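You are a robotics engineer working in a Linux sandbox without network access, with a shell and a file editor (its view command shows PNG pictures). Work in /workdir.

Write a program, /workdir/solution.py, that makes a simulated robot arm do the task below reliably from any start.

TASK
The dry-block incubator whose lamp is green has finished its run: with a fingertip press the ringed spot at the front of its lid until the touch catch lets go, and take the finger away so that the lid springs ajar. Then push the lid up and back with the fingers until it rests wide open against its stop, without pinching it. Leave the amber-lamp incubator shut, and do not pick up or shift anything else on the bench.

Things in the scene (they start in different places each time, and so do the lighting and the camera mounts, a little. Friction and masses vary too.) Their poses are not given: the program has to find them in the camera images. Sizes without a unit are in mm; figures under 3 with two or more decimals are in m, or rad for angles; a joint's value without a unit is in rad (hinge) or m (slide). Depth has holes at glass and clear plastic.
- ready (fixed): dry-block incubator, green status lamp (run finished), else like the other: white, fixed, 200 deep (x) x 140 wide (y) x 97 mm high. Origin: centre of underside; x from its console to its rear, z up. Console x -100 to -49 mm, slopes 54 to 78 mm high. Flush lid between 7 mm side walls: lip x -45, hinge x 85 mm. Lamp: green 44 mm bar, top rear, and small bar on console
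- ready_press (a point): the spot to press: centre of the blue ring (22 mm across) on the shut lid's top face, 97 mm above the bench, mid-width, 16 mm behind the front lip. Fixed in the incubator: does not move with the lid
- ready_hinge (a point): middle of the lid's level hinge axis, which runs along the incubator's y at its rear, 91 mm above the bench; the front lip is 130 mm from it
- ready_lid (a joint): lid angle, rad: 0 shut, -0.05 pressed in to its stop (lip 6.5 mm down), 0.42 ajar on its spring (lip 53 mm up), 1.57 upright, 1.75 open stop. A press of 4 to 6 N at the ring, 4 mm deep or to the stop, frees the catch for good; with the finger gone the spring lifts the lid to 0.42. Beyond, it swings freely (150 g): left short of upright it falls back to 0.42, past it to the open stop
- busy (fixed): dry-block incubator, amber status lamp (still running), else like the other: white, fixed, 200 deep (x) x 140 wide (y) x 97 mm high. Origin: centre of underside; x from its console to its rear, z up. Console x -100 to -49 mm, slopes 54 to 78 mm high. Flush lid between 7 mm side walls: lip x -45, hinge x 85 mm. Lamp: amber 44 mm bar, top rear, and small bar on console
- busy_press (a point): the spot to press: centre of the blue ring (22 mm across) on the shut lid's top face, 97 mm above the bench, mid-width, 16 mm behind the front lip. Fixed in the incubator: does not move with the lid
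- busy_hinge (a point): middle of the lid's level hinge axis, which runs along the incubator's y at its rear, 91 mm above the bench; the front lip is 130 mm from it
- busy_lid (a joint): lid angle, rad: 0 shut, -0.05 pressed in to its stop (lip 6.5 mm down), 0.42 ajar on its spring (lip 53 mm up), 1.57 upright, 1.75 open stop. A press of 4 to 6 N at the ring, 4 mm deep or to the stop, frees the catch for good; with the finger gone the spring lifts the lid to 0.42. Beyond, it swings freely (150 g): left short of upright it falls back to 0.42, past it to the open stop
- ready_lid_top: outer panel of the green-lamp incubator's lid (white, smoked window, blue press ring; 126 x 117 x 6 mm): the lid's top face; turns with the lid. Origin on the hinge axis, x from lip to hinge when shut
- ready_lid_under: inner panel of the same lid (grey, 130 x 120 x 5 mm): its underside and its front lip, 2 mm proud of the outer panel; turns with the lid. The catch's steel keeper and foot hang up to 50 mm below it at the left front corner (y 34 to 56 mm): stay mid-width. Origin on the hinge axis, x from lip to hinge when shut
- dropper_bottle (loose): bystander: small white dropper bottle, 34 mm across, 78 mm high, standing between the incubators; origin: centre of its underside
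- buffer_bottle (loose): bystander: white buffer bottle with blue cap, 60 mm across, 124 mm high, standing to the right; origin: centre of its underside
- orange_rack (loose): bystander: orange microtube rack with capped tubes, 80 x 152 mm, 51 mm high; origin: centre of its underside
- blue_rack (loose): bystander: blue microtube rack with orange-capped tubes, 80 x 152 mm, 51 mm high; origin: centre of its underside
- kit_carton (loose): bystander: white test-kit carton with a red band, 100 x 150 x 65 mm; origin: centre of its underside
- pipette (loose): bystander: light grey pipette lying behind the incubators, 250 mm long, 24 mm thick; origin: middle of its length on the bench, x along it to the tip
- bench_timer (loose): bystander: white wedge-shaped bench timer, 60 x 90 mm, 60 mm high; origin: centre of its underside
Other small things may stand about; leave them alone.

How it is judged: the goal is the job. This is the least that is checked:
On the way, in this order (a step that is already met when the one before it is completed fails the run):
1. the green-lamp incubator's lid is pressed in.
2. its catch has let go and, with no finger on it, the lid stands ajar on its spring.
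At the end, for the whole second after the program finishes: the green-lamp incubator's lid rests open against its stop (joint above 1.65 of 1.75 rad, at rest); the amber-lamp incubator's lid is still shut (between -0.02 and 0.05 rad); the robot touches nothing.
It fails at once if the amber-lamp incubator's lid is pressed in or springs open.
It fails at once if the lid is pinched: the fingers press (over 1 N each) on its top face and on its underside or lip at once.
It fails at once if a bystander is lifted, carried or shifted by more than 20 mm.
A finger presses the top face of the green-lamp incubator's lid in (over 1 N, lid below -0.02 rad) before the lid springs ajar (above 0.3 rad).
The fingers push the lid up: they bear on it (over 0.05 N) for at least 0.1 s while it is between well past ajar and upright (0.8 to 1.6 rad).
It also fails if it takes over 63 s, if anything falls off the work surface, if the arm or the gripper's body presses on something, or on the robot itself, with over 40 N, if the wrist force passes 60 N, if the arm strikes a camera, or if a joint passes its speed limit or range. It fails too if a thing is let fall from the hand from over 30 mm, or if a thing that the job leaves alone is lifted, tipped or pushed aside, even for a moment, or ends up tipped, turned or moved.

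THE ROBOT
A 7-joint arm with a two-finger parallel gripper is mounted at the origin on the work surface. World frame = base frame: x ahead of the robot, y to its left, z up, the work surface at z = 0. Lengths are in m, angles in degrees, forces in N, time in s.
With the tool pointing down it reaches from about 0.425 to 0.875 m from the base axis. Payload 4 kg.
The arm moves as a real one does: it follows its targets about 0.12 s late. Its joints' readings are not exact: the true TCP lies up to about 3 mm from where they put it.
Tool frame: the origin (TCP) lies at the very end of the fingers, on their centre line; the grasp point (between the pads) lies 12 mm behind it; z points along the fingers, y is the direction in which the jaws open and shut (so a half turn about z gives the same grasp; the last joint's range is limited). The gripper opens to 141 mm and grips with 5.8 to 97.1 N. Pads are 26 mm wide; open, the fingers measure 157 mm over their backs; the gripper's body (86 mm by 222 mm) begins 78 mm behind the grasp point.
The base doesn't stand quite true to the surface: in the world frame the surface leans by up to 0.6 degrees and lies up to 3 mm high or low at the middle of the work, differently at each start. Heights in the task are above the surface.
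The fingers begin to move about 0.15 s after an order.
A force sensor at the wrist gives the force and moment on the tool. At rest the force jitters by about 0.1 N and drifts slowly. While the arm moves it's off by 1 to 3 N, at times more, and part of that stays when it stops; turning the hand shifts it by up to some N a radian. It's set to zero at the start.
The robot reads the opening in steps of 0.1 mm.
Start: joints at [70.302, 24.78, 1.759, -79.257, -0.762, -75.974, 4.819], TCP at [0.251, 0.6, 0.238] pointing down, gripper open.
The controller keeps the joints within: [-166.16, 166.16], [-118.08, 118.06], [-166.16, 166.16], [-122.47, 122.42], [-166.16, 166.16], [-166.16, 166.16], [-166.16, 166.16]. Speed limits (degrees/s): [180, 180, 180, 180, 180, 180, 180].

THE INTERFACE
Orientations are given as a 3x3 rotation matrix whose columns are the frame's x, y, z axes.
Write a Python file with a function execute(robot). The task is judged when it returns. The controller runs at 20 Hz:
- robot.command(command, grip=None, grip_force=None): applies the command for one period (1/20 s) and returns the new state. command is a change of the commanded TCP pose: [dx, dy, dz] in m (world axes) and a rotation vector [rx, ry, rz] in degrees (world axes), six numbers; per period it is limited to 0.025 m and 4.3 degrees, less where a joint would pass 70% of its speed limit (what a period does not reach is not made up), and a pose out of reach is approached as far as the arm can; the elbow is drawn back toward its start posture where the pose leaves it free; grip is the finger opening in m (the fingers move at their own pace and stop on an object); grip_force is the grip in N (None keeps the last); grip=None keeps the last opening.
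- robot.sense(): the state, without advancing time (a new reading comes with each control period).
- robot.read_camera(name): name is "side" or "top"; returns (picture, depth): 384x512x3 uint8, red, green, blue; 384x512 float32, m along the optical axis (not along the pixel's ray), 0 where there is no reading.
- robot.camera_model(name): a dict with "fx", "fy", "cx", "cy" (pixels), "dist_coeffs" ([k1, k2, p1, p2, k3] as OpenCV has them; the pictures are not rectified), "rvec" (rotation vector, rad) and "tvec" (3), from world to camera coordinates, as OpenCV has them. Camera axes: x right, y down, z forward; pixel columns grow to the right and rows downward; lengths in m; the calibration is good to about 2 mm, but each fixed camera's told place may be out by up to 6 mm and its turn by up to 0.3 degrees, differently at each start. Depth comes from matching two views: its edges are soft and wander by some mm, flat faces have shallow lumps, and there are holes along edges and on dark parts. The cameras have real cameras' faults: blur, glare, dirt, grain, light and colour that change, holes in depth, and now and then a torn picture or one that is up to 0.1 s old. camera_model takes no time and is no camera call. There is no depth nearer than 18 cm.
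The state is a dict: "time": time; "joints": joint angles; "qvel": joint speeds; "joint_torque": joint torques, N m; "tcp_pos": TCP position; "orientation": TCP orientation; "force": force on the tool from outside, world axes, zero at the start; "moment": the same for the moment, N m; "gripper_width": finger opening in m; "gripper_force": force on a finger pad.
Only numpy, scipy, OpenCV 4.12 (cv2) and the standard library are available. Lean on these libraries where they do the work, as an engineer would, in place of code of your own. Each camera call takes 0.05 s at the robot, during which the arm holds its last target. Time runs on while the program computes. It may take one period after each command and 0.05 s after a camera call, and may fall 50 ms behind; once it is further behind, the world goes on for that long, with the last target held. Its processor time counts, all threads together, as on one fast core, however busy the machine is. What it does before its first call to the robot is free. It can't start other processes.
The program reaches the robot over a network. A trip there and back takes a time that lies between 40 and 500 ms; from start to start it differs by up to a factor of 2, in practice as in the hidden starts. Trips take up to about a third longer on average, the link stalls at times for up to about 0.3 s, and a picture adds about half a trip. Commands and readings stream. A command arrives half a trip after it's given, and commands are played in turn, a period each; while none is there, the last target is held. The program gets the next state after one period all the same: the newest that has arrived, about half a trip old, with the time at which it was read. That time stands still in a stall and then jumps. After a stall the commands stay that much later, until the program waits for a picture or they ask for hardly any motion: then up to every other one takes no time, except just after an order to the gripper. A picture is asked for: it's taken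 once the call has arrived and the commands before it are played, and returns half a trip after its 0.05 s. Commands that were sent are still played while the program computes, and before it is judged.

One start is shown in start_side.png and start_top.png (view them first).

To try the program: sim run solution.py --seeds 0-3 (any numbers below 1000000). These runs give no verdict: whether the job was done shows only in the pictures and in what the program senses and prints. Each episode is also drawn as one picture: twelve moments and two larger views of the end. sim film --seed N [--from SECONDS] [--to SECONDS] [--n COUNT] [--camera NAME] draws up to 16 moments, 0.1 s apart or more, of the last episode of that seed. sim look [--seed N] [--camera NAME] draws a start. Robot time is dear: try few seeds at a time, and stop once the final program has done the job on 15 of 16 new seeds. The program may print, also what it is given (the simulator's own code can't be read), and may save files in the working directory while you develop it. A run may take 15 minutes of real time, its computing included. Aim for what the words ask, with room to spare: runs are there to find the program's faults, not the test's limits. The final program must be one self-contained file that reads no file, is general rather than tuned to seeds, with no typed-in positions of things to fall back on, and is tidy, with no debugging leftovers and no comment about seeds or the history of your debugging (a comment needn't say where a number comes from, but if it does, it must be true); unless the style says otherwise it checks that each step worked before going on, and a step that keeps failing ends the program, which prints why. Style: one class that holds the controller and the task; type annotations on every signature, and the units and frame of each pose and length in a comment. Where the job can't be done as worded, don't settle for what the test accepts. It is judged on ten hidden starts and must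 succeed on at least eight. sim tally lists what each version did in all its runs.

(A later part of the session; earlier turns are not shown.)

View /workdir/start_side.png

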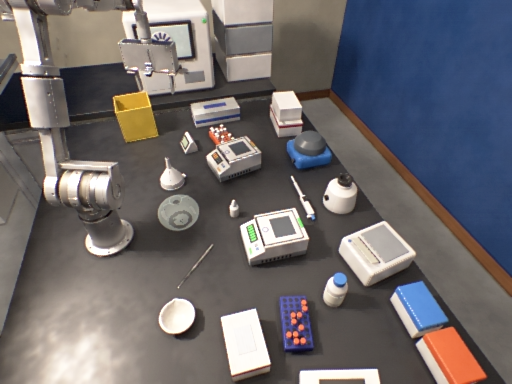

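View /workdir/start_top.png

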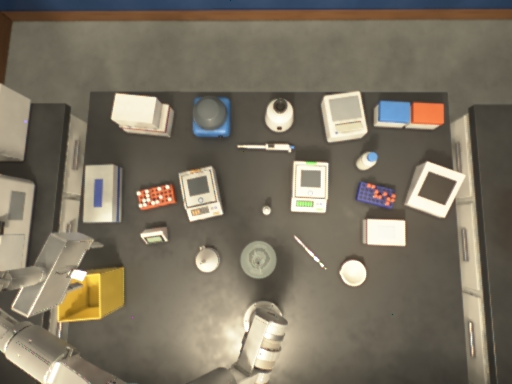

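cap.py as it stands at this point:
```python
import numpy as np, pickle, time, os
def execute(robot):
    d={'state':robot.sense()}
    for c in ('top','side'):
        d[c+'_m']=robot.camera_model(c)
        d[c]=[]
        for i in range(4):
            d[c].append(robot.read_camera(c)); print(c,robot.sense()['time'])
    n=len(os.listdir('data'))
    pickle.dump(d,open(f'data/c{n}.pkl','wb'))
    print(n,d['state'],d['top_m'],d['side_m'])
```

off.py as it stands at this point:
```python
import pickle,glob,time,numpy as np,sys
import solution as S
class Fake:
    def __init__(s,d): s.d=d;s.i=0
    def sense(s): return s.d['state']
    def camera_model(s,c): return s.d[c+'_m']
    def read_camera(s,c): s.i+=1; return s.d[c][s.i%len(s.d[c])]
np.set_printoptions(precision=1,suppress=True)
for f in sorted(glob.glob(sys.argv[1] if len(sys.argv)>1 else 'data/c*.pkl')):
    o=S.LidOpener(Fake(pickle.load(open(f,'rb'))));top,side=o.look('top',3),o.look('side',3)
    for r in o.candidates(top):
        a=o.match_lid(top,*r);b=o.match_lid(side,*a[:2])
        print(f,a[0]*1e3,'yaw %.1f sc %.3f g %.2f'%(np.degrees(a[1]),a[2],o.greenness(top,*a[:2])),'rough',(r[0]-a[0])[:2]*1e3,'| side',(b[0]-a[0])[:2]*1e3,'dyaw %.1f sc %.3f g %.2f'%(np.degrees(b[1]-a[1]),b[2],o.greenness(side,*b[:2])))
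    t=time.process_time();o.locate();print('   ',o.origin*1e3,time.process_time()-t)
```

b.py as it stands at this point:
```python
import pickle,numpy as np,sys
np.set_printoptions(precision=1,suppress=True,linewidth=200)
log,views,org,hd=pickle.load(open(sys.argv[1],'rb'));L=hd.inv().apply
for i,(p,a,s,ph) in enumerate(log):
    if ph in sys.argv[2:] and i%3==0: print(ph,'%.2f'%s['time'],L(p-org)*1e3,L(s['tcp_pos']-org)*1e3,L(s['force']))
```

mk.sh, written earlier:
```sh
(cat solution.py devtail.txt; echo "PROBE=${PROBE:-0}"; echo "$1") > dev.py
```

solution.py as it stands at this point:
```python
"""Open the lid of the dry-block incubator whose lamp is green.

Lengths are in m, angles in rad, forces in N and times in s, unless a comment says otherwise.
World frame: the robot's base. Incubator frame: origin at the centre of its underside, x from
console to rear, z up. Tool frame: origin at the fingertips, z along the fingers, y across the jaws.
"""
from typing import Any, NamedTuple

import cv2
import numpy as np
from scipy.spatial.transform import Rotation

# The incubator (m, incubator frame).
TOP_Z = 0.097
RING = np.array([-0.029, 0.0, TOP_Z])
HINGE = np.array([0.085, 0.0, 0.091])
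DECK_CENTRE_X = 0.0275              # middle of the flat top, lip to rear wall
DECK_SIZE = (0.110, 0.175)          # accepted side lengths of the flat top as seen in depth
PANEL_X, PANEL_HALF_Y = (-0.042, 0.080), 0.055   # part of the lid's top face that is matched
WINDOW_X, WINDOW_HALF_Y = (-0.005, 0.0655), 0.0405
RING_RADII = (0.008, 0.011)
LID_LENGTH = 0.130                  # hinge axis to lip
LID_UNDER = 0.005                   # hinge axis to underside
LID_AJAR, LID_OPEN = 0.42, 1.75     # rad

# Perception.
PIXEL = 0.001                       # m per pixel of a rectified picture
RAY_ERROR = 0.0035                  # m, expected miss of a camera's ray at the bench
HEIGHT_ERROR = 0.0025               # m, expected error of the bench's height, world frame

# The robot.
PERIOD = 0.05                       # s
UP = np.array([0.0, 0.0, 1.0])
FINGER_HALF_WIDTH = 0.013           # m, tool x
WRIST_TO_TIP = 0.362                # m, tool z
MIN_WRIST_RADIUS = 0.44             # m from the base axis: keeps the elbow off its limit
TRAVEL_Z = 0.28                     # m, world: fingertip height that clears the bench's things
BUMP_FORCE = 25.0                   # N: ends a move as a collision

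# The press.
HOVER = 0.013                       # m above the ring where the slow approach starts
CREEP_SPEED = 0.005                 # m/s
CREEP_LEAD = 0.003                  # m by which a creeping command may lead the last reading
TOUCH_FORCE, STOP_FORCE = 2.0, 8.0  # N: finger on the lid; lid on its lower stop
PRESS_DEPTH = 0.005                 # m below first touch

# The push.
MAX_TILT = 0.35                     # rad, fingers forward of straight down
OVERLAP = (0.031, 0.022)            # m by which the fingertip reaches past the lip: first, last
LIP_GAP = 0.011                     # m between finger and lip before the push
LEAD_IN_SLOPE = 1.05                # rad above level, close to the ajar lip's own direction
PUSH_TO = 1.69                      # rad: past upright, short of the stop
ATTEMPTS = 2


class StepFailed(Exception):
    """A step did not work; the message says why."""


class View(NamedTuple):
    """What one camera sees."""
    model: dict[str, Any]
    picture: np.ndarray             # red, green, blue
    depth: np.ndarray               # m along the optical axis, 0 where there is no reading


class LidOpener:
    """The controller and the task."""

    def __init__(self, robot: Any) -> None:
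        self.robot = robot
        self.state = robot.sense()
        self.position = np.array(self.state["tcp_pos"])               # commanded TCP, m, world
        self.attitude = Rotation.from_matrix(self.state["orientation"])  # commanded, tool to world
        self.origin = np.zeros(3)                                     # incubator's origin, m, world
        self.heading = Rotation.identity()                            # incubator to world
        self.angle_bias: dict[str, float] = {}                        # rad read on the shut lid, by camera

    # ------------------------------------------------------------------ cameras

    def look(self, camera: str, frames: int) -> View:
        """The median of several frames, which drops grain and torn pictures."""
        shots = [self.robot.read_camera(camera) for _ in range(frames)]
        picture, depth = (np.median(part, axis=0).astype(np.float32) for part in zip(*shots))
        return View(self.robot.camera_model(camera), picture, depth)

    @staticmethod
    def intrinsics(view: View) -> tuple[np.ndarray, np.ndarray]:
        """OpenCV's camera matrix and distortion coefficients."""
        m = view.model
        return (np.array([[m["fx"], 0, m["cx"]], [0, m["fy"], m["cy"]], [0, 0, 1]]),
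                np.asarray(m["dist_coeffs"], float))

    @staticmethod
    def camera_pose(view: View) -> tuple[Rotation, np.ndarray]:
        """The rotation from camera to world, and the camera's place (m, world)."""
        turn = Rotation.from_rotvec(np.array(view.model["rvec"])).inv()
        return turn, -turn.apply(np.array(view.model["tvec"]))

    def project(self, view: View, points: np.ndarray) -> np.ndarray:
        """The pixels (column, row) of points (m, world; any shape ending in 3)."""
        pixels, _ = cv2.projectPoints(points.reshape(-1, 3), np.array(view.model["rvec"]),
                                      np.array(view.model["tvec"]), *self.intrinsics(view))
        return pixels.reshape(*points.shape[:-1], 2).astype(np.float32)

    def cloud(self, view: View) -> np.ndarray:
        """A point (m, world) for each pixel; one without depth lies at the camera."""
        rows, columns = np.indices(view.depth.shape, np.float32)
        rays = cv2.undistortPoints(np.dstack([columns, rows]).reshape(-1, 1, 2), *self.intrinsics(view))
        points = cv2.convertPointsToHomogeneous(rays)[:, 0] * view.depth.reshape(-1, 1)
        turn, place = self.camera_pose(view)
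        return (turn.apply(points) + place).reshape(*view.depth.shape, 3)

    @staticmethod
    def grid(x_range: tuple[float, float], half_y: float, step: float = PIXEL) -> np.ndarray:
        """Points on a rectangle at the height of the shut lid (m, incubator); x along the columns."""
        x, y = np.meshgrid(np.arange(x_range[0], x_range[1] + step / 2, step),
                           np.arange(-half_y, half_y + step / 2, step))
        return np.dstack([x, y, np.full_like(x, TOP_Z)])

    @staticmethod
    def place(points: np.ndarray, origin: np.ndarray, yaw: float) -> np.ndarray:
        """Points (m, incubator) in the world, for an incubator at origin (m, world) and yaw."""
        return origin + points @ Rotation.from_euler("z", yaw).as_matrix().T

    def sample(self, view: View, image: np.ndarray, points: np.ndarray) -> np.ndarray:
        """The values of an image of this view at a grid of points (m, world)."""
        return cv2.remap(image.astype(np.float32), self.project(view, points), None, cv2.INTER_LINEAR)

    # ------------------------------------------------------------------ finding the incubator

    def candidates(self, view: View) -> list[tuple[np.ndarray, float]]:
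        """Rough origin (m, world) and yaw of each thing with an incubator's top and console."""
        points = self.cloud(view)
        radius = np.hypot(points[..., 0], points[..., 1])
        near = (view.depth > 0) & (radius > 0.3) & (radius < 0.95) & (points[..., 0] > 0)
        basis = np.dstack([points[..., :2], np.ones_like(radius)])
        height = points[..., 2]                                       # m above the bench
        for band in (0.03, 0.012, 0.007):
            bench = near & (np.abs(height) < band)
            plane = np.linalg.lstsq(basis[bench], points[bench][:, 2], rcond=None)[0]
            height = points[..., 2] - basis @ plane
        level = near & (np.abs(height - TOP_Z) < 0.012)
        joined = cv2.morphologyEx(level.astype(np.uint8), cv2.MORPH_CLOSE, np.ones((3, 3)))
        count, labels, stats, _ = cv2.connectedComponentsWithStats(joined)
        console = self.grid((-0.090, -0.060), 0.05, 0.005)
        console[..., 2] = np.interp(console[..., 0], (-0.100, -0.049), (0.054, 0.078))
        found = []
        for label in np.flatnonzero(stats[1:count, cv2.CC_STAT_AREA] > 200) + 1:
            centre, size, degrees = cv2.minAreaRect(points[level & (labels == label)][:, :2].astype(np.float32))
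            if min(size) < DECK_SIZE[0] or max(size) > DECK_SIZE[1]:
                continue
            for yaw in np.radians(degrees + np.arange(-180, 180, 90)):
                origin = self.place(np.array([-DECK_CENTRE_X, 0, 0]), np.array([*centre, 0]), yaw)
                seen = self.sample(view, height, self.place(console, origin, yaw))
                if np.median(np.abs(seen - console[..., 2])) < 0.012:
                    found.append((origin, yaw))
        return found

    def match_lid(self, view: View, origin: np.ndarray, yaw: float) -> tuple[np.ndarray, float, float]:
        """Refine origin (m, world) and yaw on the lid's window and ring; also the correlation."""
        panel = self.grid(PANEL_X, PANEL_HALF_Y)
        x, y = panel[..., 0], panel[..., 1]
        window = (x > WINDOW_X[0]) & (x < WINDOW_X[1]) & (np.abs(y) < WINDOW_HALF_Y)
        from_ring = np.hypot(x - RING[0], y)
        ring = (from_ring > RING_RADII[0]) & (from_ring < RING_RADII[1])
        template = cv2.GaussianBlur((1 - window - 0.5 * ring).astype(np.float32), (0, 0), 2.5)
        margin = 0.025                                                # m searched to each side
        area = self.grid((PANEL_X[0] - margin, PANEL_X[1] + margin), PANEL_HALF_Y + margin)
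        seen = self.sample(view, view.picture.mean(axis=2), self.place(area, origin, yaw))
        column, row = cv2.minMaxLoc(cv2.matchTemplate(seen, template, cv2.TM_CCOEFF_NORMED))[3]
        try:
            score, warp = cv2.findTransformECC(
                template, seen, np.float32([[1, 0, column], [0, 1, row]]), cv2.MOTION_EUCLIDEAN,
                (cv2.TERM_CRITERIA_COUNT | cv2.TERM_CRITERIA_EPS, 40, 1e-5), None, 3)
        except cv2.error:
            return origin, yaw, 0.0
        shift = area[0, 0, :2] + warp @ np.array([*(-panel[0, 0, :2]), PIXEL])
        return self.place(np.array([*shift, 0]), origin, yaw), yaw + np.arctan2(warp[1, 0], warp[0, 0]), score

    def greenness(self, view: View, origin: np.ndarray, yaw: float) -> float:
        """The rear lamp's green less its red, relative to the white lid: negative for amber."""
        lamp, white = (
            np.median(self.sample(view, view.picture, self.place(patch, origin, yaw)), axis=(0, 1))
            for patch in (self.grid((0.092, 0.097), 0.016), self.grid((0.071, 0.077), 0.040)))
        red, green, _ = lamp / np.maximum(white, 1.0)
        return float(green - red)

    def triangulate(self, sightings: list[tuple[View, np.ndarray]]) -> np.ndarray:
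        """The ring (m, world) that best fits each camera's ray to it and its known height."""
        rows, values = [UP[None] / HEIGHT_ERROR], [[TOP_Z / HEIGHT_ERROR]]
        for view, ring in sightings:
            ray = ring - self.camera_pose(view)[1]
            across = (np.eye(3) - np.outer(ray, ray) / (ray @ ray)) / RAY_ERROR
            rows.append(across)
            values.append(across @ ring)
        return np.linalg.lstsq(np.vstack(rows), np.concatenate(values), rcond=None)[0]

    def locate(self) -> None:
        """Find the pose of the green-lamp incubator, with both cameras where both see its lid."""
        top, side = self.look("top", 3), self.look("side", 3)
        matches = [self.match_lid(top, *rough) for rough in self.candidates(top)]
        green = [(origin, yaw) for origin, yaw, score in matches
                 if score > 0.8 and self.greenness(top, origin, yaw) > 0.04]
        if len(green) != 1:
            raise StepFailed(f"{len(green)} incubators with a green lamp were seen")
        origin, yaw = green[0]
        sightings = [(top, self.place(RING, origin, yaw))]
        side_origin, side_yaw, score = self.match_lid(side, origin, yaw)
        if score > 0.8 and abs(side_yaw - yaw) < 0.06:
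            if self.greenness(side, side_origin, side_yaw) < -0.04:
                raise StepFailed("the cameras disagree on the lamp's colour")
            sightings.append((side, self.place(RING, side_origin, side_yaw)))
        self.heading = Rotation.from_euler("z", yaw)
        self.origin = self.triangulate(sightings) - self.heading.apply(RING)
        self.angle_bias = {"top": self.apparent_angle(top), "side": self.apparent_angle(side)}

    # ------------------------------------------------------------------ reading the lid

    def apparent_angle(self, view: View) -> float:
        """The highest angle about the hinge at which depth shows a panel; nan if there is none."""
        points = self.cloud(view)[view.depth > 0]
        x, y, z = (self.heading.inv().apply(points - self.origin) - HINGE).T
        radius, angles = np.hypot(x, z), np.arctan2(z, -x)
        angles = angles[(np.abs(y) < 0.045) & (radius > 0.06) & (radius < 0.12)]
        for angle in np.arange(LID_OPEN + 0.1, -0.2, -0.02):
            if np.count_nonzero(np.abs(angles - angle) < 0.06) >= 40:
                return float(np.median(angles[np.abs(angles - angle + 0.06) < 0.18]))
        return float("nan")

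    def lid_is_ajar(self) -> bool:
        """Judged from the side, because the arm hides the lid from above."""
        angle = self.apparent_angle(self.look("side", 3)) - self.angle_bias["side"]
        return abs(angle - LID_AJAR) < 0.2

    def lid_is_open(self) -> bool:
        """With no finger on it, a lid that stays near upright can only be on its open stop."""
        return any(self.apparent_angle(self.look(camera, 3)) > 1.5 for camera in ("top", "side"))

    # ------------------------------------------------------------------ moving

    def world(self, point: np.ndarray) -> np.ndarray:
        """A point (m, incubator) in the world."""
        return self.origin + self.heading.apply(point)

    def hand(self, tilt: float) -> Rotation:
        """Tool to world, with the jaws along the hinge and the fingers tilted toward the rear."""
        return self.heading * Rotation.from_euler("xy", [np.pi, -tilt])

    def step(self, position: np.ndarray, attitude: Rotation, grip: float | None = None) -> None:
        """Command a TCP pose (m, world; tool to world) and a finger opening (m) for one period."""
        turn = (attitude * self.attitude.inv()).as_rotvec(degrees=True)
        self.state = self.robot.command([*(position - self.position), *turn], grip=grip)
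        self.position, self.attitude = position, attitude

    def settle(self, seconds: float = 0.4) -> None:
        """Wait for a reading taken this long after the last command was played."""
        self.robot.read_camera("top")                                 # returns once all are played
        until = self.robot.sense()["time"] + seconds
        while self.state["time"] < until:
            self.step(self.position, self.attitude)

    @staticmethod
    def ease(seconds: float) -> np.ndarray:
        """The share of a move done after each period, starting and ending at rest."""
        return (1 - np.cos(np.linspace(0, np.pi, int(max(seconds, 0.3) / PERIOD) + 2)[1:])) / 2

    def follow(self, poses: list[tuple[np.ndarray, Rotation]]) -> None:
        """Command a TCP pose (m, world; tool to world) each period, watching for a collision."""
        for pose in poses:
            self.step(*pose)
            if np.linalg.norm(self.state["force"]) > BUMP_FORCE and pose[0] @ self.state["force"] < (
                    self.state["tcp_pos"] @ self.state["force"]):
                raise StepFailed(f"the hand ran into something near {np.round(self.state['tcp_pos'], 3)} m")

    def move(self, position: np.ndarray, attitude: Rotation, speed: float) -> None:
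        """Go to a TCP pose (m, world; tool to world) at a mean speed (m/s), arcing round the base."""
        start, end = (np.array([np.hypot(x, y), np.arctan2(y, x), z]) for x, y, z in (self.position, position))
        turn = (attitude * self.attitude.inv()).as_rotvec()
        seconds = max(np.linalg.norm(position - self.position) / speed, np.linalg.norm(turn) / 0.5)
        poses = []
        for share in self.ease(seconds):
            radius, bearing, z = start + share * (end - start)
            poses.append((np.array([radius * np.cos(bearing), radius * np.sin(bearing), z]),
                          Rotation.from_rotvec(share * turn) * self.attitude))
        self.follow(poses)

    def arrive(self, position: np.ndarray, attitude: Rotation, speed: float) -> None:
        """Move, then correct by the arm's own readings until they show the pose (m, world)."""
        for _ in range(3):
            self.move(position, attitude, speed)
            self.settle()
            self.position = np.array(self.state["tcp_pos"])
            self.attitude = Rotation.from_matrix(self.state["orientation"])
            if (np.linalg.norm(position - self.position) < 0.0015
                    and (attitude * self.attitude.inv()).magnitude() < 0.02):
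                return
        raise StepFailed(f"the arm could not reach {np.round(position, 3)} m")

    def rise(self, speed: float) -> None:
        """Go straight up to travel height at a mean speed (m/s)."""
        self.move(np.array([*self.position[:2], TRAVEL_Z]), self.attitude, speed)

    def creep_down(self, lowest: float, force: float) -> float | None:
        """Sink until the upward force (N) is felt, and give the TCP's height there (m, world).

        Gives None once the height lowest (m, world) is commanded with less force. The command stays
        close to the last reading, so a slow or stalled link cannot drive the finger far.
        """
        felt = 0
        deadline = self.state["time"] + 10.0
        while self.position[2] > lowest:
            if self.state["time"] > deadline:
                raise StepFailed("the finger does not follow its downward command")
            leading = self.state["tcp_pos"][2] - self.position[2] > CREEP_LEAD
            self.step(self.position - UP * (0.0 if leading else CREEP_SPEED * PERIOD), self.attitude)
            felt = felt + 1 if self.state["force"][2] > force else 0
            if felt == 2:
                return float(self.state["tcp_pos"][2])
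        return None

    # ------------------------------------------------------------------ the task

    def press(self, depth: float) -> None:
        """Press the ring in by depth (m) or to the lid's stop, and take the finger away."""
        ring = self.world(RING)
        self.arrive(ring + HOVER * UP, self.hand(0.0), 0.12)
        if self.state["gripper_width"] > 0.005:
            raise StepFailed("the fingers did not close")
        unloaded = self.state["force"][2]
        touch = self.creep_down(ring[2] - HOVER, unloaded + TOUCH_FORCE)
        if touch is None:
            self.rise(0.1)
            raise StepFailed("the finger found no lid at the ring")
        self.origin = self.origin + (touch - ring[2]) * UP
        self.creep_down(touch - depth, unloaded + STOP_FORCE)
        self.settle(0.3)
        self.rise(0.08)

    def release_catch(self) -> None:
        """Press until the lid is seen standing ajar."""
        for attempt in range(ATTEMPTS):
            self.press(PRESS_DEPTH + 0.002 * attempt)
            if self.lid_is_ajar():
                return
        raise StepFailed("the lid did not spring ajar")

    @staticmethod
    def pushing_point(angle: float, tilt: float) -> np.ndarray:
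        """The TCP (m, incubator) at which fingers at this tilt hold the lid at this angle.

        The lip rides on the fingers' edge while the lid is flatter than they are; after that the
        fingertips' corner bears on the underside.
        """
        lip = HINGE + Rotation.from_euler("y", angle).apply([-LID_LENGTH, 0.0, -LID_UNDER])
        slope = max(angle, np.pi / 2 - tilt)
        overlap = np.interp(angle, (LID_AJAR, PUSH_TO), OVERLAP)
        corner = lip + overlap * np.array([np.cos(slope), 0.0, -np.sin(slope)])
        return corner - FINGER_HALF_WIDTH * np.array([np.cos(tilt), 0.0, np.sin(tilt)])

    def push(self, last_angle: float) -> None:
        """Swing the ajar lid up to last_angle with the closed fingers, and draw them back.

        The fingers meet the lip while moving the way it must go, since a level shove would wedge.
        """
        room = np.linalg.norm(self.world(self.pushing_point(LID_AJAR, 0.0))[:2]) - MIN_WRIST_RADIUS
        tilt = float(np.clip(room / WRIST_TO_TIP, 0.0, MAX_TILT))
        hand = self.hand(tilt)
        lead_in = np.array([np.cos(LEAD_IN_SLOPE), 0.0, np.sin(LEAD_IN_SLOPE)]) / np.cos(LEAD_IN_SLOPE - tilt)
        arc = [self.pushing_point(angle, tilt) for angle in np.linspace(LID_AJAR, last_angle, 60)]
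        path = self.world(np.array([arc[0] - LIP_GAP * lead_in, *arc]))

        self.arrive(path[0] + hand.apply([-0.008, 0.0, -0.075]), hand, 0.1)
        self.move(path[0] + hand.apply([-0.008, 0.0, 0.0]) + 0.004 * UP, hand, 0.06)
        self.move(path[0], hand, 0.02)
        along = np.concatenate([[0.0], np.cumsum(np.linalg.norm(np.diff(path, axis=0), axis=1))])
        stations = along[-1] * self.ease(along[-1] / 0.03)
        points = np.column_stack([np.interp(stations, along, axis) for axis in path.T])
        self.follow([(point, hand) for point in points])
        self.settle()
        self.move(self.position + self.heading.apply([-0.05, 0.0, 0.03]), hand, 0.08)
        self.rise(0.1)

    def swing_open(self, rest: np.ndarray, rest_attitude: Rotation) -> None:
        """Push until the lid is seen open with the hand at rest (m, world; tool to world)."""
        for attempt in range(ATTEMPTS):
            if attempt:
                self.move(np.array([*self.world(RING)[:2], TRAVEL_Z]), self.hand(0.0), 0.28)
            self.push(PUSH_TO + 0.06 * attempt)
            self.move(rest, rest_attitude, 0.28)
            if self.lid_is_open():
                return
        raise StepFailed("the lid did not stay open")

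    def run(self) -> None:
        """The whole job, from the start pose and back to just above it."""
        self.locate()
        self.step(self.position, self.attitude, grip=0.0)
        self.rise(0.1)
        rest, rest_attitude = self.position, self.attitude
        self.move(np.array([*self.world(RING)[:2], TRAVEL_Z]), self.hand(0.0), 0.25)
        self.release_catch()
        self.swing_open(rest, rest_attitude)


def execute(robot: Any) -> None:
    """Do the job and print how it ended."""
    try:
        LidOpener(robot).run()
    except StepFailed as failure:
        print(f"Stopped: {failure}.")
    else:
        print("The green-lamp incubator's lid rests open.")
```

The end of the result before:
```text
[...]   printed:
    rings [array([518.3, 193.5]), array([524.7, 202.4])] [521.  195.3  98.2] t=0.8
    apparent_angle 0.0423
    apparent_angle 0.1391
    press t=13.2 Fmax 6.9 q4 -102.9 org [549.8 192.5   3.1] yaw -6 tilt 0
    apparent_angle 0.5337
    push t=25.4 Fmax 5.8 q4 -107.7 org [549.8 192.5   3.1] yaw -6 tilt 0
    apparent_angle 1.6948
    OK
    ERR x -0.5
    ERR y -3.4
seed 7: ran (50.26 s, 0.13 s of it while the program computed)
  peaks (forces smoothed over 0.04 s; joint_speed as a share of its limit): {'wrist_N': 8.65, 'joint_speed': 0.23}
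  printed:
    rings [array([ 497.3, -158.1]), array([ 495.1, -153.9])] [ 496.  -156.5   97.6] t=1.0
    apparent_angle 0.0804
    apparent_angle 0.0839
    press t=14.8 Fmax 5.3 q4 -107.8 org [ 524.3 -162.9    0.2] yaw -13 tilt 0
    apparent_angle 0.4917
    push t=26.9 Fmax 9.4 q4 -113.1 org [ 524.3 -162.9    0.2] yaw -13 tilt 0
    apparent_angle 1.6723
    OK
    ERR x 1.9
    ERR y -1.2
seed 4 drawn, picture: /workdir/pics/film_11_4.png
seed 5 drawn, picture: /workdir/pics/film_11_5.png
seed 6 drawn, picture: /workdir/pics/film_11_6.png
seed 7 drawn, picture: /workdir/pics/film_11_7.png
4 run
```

```bash
cd /workdir; python3 - <<'E'
s=open('solution.py').read()
a=s.index('    def locate(self)');b=s.index('    # ------------------------------------------------------------------ reading the lid')
s=s[:a]+'''    def green_poses(self, top: View, side: View) -> list[tuple[np.ndarray, float]]:
        """The ring (m, world) and yaw of each green-lamp incubator, from the cameras that see its lid."""
        poses = []
        for rough in self.candidates(top):
            matches = [(view, *self.match_lid(view, *rough)) for view in (top, side)]
            best_yaw = max(matches, key=lambda match: match[3])[2]
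            good = [(view, origin, yaw) for view, origin, yaw, score in matches
                    if score > MIN_MATCH and abs(yaw - best_yaw) < 0.06]
            colours = [self.greenness(*match) for match in good]
            if good and max(colours) > LAMP_CONTRAST and min(colours) > -LAMP_CONTRAST:
                ring = self.triangulate([(view, self.place(RING, origin, yaw)) for view, origin, yaw in good])
                poses.append((ring, best_yaw))
        return poses

    def locate(self) -> None:
        """Find the one green-lamp incubator, and note how its shut lid reads in depth."""
        for _ in range(ATTEMPTS):
            top, side = self.look("top"), self.look("side")
            poses = self.green_poses(top, side)
            if len(poses) == 1:
                ring, yaw = poses[0]
                self.heading = Rotation.from_euler("z", yaw)
                self.origin = ring - self.heading.apply(RING)
                self.shut_reading = float(np.nan_to_num(self.apparent_angle(side)))
                return
        raise StepFailed(f"{len(poses)} incubators with a green lamp were seen")

'''+s[b:]
def rep(x,y):
    global s
    assert x in s,x
    s=s.replace(x,y)
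rep('''        self.angle_bias: dict[str, float] = {}                        # rad read on the shut lid, by camera
''','''        self.shut_reading = 0.0                                       # rad: side camera, lid shut
''')
rep('self.look("side", 3)) - self.angle_bias["side"]','self.look("side")) - self.shut_reading')
rep('self.look(camera, 3)) > 1.5','self.look(camera)) > 1.3')
rep('def look(self, camera: str, frames: int)','def look(self, camera: str)')
rep('The median of several frames','The median of three frames')
rep('range(frames)','range(3)')
rep('''bench's height, world frame
''','''bench's height, world frame
MIN_MATCH = 0.8                     # least correlation of a picture with the lid's pattern
LAMP_CONTRAST = 0.05                # least greenness of a green lamp; amber lies below its negative
''')
rep('''        for pose in poses:
            self.step(*pose)
            if np.linalg.norm(self.state["force"]) > BUMP_FORCE and pose[0] @ self.state["force"] < (
                    self.state["tcp_pos"] @ self.state["force"]):
                raise StepFailed(f"the hand ran into something near {np.round(self.state['tcp_pos'], 3)} m")
''','''        for position, attitude in poses:
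            self.step(position, attitude)
            force, reading = self.state["force"], self.state["tcp_pos"]
            pushing_on = (position - reading) @ force < 0
            if pushing_on and np.linalg.norm(force) > BUMP_FORCE:
                self.step(reading + 0.005 * force / np.linalg.norm(force), attitude)
                raise StepFailed(f"the hand ran into something near {np.round(reading, 3)} m")
''')
rep('PUSH_TO + 0.06 * attempt','PUSH_TO + 0.05 * attempt')
rep('''ATTEMPTS = 2
''','''
ATTEMPTS = 2                        # of each step
''')
rep('''        self.move(np.array([*self.world(RING)[:2], TRAVEL_Z]), self.hand(0.0), 0.25)
''','''        self.go_over_ring()
''')
rep('''                self.move(np.array([*self.world(RING)[:2], TRAVEL_Z]), self.hand(0.0), 0.28)
''','''                self.go_over_ring()
''')
rep('''    def press(self''','''    def go_over_ring(self) -> None:
        """Cross the bench at travel height, ending above the ring with the fingers down."""
        self.move(np.array([*self.world(RING)[:2], TRAVEL_Z]), self.hand(0.0), TRAVEL_SPEED)

    def press(self''')
rep('self.move(rest, rest_attitude, 0.28)\n','self.move(rest, rest_attitude, TRAVEL_SPEED)\n            self.settle()\n')
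rep('BUMP_FORCE =','TRAVEL_SPEED = 0.26                 # m/s, mean\nBUMP_FORCE =')
rep('''        self.arrive(path[0] + hand.apply([-0.008, 0.0, -0.075])''','''        # Come down along the fingers, a little further from the lip (offsets in m, tool frame).
        self.arrive(path[0] + hand.apply([-0.008, 0.0, -0.075])''')
rep('''        along = np.concatenate''','''
        along = np.concatenate''')
rep('ease(along[-1] / 0.03)','ease(along[-1] / PUSH_SPEED)')
rep('PUSH_TO = 1.69 ','PUSH_SPEED = 0.03                   # m/s, mean\nPUSH_TO = 1.69 ')
rep('''        self.settle()
        self.move(self.position + self.heading''','''        self.settle()

        # Draw back toward the console and up (m, incubator axes).
        self.move(self.position + self.heading''')
open('solution.py','w').write(s)
E
sed -i 's/o.look(.top.,3),o.look(.side.,3)/o.look("top"),o.look("side")/' off.py
bash mk.sh "
MAX_TILT=0.0
_l=LidOpener.locate
def _loc(s):
    _l(s); s.origin=s.origin+s.heading.apply([.008 if s.origin[1]>0 else -.008,0,0])
LidOpener.locate=_loc"; cp dev.py dev_err.py
bash mk.sh "
_p=LidOpener.press;_u=LidOpener.push
LidOpener.press=lambda s,d:_p(s,-.002 if d<.006 else d)
LidOpener.push=lambda s,a:_u(s,1.2 if a<1.7 else a)"; cp dev.py dev_retry.py
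sim run dev_err.py --seeds 6-7; sim run dev_retry.py --seeds 8; sim run cap.py --seeds 20-31 | grep -c ran;  python3 off.py | grep -v '^  '
```

```text
seed 6: ran (30.27 s, 0.12 s of it while the program computed)
  peaks (forces smoothed over 0.04 s; joint_speed as a share of its limit): {'wrist_N': 6.9, 'joint_speed': 0.13}
  printed:
    rings [array([518.3, 193.5]), array([524.7, 202.4])] [521.  195.3  98.2] t=0.8
    apparent_angle 0.1393
    press t=13.2 Fmax 7.6 q4 -101.9 org [557.8 191.5   3.1] yaw -6 tilt 0
    apparent_angle 0.4992
    push t=25.4 Fmax 5.5 q4 -106.8 org [557.8 191.5   3.1] yaw -6 tilt 0
    apparent_angle 1.6219
    OK
seed 7: ran (22.13 s, 0.08 s of it while the program computed)
  peaks (forces smoothed over 0.04 s; joint_speed as a share of its limit): {'wrist_N': 28.94, 'joint_speed': 0.18}
  printed:
    rings [array([ 497.3, -158.1]), array([ 495.1, -153.9])] [ 496.  -156.5   97.6] t=1.0
    apparent_angle 0.0839
    press t=13.0 Fmax 4.8 q4 -108.4 org [ 516.5 -161.1    0.1] yaw -13 tilt 0
    apparent_angle 0.5235
    FAIL the hand ran into something near [ 0.5 -0.2  0.2] m
seed 6 drawn, picture: /workdir/pics/film_13_6.png
seed 7 drawn, picture: /workdir/pics/film_13_7.png
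2 run
seed 8: ran (53.36 s, 0.18 s of it while the program computed)
  peaks (forces smoothed over 0.04 s; joint_speed as a share of its limit): {'wrist_N': 17.33, 'joint_speed': 0.25}
  printed:
    rings [array([503.1, 269.8]), array([500.2, 261.3])] [502.  268.   95.9] t=1.0
    apparent_angle 0.0466
    press t=12.2 Fmax 6.6 q4 -101.0 org [530.3 274.6  -0.1] yaw 13 tilt 0
    apparent_angle 0.028
    press t=21.9 Fmax 17.7 q4 -101.5 org [530.3 274.6  -0.8] yaw 13 tilt 0
    apparent_angle 0.4943
    push t=32.0 Fmax 5.7 q4 -120.2 org [530.3 274.6  -0.8] yaw 13 tilt 17
    apparent_angle 0.4773
    apparent_angle 0.4904
    push t=48.9 Fmax 5.2 q4 -119.6 org [530.3 274.6  -0.8] yaw 13 tilt 17
    apparent_angle 1.7305
    OK
seed 8 drawn, picture: /workdir/pics/film_14_8.png
1 run
12
data/c0.pkl [ 560.4 -181.6    0. ] yaw -20.6 sc 0.991 g -0.16 rough [-1.4  0.7] | side [-0.7  2.3] dyaw 0.4 sc 0.985 g -0.13
data/c0.pkl [530.5 186.2   0. ] yaw -18.8 sc 0.990 g 0.31 rough [-2.2  0.1] | side [-1.2  5.9] dyaw 0.4 sc 0.910 g 0.15
data/c1.pkl [ 578.1 -156.5    0. ] yaw 10.2 sc 0.997 g -0.13 rough [-3.2  1.4] | side [-6.4 -1.2] dyaw -0.1 sc 0.998 g -0.14
data/c1.pkl [564.3 182.7   0. ] yaw -22.4 sc 0.954 g 0.17 rough [-2.8 -3.7] | side [-7.7  1. ] dyaw -0.2 sc 0.993 g 0.23
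data/c15.pkl [563.9 228.2   0. ] yaw -17.9 sc 0.993 g 0.30 rough [-1.5  0.2] | side [-9.9  0.9] dyaw 0.2 sc 0.992 g 0.26
data/c15.pkl [ 558.2 -169.4    0. ] yaw -13.1 sc 0.990 g -0.08 rough [ 0.9 -4.1] | side [-5.7  3.7] dyaw 0.4 sc 0.995 g -0.13
data/c16.pkl [ 540.  -148.7    0. ] yaw 6.8 sc 0.992 g 0.32 rough [-0.2 -2.1] | side [-0.9  3. ] dyaw 0.0 sc 0.989 g 0.24
data/c16.pkl [532.5 170.3   0. ] yaw 15.1 sc 0.993 g -0.13 rough [ 0.7 -0.3] | side [-1.8  3. ] dyaw 0.2 sc 0.984 g -0.14
data/c17.pkl [524.3 204.4   0. ] yaw 22.4 sc 0.991 g -0.15 rough [-3.5 -1.3] | side [-0.1 -4.6] dyaw 0.2 sc 0.994 g -0.15
data/c17.pkl [ 537.4 -275.9    0. ] yaw 1.5 sc 0.993 g 0.31 rough [-3.4  4.5] | side [0.9 3.5] dyaw -0.1 sc 0.997 g 0.40
data/c18.pkl [577.1 234.    0. ] yaw -18.8 sc 0.990 g 0.24 rough [-0.7 -0.7] | side [-10.  -13.5] dyaw -0.5 sc 0.984 g 0.26
data/c18.pkl [ 563.1 -142.5    0. ] yaw -17.8 sc 0.995 g -0.15 rough [-1.2  0.3] | side [-9.2 -8. ] dyaw 0.0 sc 0.983 g -0.16
data/c19.pkl [ 588.7 -177.2    0. ] yaw -8.0 sc 0.995 g 0.26 rough [-3.3  1.4] | side [-8.9  2.3] dyaw -0.1 sc 0.994 g 0.34
data/c19.pkl [567.2 184.8   0. ] yaw -13.8 sc 0.995 g -0.12 rough [-2.3 -4.2] | side [-6.8  3.2] dyaw -0.2 sc 0.992 g -0.13
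data/c2.pkl [507.5 173.1   0. ] yaw -15.6 sc 0.993 g -0.11 rough [-0.4 -3.6] | side [-0.2 -5.7] dyaw -0.1 sc 0.975 g -0.08
data/c2.pkl [ 508.4 -225.2    0. ] yaw 3.7 sc 0.994 g 0.30 rough [-1.8  0.2] | side [-0.3 -1.4] dyaw 0.1 sc 0.911 g 0.15
data/c20.pkl [524.2 206.7   0. ] yaw -19.0 sc 0.989 g -0.15 rough [-1.2  0.2] | side [  3.2 -14.6] dyaw -0.2 sc 0.975 g -0.11
data/c20.pkl [ 545.4 -195.4    0. ] yaw 0.3 sc 0.991 g 0.32 rough [-0.5 -6.1] | side [  4.4 -16.6] dyaw -0.2 sc 0.939 g 0.31
data/c21.pkl [509.7 144.7   0. ] yaw -5.9 sc 0.990 g 0.28 rough [0.7 2.6] | side [8.5 8.4] dyaw -0.4 sc 0.992 g 0.30
data/c21.pkl [ 496.6 -252.5    0. ] yaw 13.5 sc 0.988 g -0.08 rough [-0.2  1.1] | side [6.4 5.9] dyaw -0.6 sc 0.995 g -0.15
data/c22.pkl [ 565.4 -203.6    0. ] yaw -15.3 sc 0.996 g -0.13 rough [ 0.7 -3.7] | side [ 7.4 -3.1] dyaw 0.2 sc 0.985 g -0.02
data/c22.pkl [538.1 177.7   0. ] yaw 9.7 sc 0.989 g 0.32 rough [ 4.6 -4.3] | side [ 4.4 -3.3] dyaw 0.2 sc 0.976 g 0.26
data/c23.pkl [ 512.5 -275.8    0. ] yaw -5.3 sc 0.991 g -0.15 rough [-1.  -2.5] | side [-2.2 -0.1] dyaw -0.3 sc 0.922 g -0.08
data/c23.pkl [503.2 213.8   0. ] yaw -10.7 sc 0.988 g 0.26 rough [-1.   2.4] | side [-0.3 -2.6] dyaw -1.0 sc 0.965 g 0.14
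data/c24.pkl [573.4 271.3   0. ] yaw -21.0 sc 0.983 g 0.29 rough [-3.7 -0. ] | side [ 2.5 -5.7] dyaw -0.5 sc 0.989 g 0.29
data/c24.pkl [ 503.  -230.7    0. ] yaw 21.1 sc 0.985 g -0.14 rough [-0.  -0.7] | side [ 0.4 -2.7] dyaw -0.3 sc 0.995 g -0.13
data/c25.pkl [ 565.2 -163.     0. ] yaw -17.5 sc 0.982 g -0.14 rough [-0.1 -1.9] | side [5.6 1.1] dyaw 0.2 sc 0.994 g -0.10
data/c25.pkl [514.4 200.9   0. ] yaw 4.7 sc 0.986 g 0.29 rough [ 1.3 -0.2] | side [ 5.3 -1. ] dyaw -0.0 sc 0.991 g 0.32
data/c26.pkl [588.5 155.6   0. ] yaw -14.8 sc 0.997 g -0.13 rough [-4.7  0.1] | side [-16.3  -3.4] dyaw 0.2 sc 0.962 g -0.00
data/c26.pkl [ 567.6 -274.1    0. ] yaw -1.5 sc 0.996 g 0.27 rough [-2.5  0.9] | side [-14.4  -3.7] dyaw 0.4 sc 0.980 g 0.21
data/c3.pkl [ 524.4 -212.8    0. ] yaw 20.6 sc 0.988 g 0.29 rough [ 2.  -2.5] | side [  4.4 -14.7] dyaw -0.4 sc 0.996 g 0.37
data/c3.pkl [542.6 282.1   0. ] yaw -4.1 sc 0.993 g -0.15 rough [1.1 2.2] | side [  4.6 -17.2] dyaw -0.4 sc 0.990 g -0.14
```

```bash
cd /workdir; python3 b.py data/r161.pkl push | tail -36; python3 - <<'E'
import pickle,numpy as np
np.set_printoptions(precision=1,suppress=True)
log,views,org,hd=pickle.load(open('/workdir/data/r162.pkl','rb'));L=hd.inv().apply
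for p,a,s,ph in [l for l in log if l[3]=='push'][70:160:4]: print(L(s['tcp_pos']-org)*1e3,L(s['force']))
E
```

```text
push 15.50 [-67.7   0.  164.3] [-67.5  -0.2 165.4] [-0.  -2.1 -0. ]
push 15.65 [-67.5  -0.2 164.3] [-67.5  -0.2 165.4] [-0.1 -2.2  0.1]
push 15.80 [-67.5  -0.1 158.5] [-67.5  -0.2 164.6] [ 0.2 -2.1  0.1]
push 15.94 [-67.6  -0.1 148.7] [-67.5  -0.  160.6] [-0.7 -2.   0.5]
push 16.10 [-67.6  -0.1 136.1] [-67.6  -0.  151.5] [-0.6 -2.1  0.5]
push 16.25 [-67.6  -0.1 122.6] [-67.7  -0.4 139.7] [-0.2 -1.9 -0.8]
push 16.40 [-67.7  -0.  110. ] [-67.8  -0.6 126.5] [ 0.1 -2.7  0.1]
push 16.55 [-67.7  -0.  100.2] [-67.8  -0.3 113.6] [ 1.  -1.4 -0.1]
push 16.70 [-67.7  -0.   94.4] [-67.8  -0.2 103. ] [ 0.5 -1.6 -0.3]
push 16.85 [-67.5  -0.   93.1] [-67.9  -0.1  96. ] [ 0.2 -2.3 -0.3]
push 16.99 [-64.4  -0.   91.6] [-67.7  -0.1  93.5] [-0.2 -2.4  0. ]
push 17.15 [-60.7  -0.   89.7] [-67.3  -0.1  91. ] [-0.4 -2.4  0.1]
push 17.30 [-59.7  -0.   89.3] [-64.5  -0.   89.2] [ 0.3 -2.   0.7]
push 17.45 [-59.5   0.   89.7] [-59.7  -0.   88.9] [ 0.3 -2.3 -0.2]
push 17.60 [-59.   -0.   90.5] [-58.8  -0.1  89.3] [ 0.1 -2.1 -0. ]
push 17.74 [-58.3   0.   91.8] [-58.8  -0.1  89.9] [ 0.  -2.  -0.2]
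push 17.90 [-57.3   0.   93.5] [-58.5  -0.1  90.9] [ 0.  -1.8 -0.2]
push 18.05 [-56.1   0.   95.6] [-57.7   0.1  92.1] [ 0.2 -2.   0.3]
push 18.20 [-54.6   0.   98.2] [-56.8   0.2  93.7] [ 0.2 -2.3 -0. ]
push 18.35 [-52.9   0.  101.1] [-55.5   0.3  96. ] [-0.4 -1.9 -0.1]
push 18.50 [-51.    0.  104.5] [-53.7   0.3  99.4] [ 0.1 -2.   0.1]
push 18.65 [-48.9   0.  108.2] [-51.7   0.1 103.1] [ 0.4 -1.6 -0.2]
push 18.80 [-47.1  -0.  112.5] [-49.6   0.  106.9] [ 0.5 -1.7  0. ]
push 18.95 [-45.1  -0.  117.2] [-47.7   0.  111.1] [-0.3 -2.3  0.4]
push 19.10 [-42.8   0.  122. ] [-45.8  -0.  115.7] [ 1.2 -2.1 -0.3]
push 19.25 [-40.1  -0.  127.1] [-43.5  -0.  120.5] [ 0.  -2.3  0.2]
push 19.40 [-37.1   0.  132.3] [-40.9  -0.  125.5] [-0.1 -2.6 -0.4]
push 19.54 [-33.7   0.  137.6] [-39.    0.  130.2] [-0.3 -2.  -1. ]
push 19.70 [-30.    0.  142.8] [-37.4  -0.  135.3] [-3.5 -1.8  0.6]
push 19.85 [-25.9   0.  148.1] [-34.9  -0.1 140.3] [-7.  -1.   2.5]
push 20.00 [-21.4   0.  153.3] [-32.1  -0.1 145.8] [-9.6 -1.3  4.3]
push 20.14 [-16.7  -0.  158.3] [-28.7  -0.2 151.4] [-12.   -0.2   6.6]
push 20.30 [-11.6   0.  163.1] [-24.2  -0.3 158.1] [-13.2  -1.    8.5]
push 20.45 [ -6.3   0.  167.7] [-19.7  -0.4 163.9] [-15.1  -1.2  10.8]
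push 20.60 [ -0.8  -0.  172. ] [-15.2  -0.5 169.1] [-17.1  -0.6  14.6]
push 20.75 [-15.8  -0.6 175.7] [-10.4  -0.6 174.1] [-19.9   0.6  18.8]
[-59.6  -0.2  89. ] [-0.2 -2.2 -0.3]
[-58.8  -0.1  89.8] [ 0.2 -2.3 -0.5]
[-58.5  -0.1  90.9] [ 0.  -1.9 -0.3]
[-57.5   0.   92.8] [ 0.1 -1.8 -0.2]
[-56.1   0.2  95.1] [-0.1 -2.3 -0.3]
[-53.8   0.4  99.3] [-0.3 -2.  -0.1]
[-51.    0.2 104.5] [ 0.5 -1.6  0.4]
[-48.4   0.1 109.6] [-0.2 -1.7 -0.3]
[-47.4   0.1 115.9] [-1.2 -2.7  0.5]
[-44.5  -0.  122. ] [-2.9 -2.   0.8]
[-41.   -0.1 128.8] [-5.6 -1.7  2.4]
[-36.9  -0.1 135.8] [-6.2 -1.5  3.1]
[-32.   -0.2 143.2] [-6.9 -1.1  3.7]
[-25.6  -0.3 151.4] [-5.6 -1.7  2.9]
[-17.8  -0.3 159.7] [-3.8 -2.4  3.1]
[-11.9  -0.4 165.2] [-6.6 -1.6  6. ]
[ -4.1  -0.5 171.4] [-5.  -2.1  5.6]
[  3.8  -0.3 175.8] [-1.6 -2.8  2. ]
[ 11.6  -0.2 180.1] [-0.6 -2.5  1.2]
[ 19.2  -0.3 184.1] [-0.1 -2.1 -0.3]
[ 26.9   0.1 187.7] [-0.6 -2.8 -0.4]
[ 34.6   0.6 190.8] [-0.6 -1.8  0.1]
[ 42.    0.7 193.2] [-0.6 -1.7 -0.3]
```

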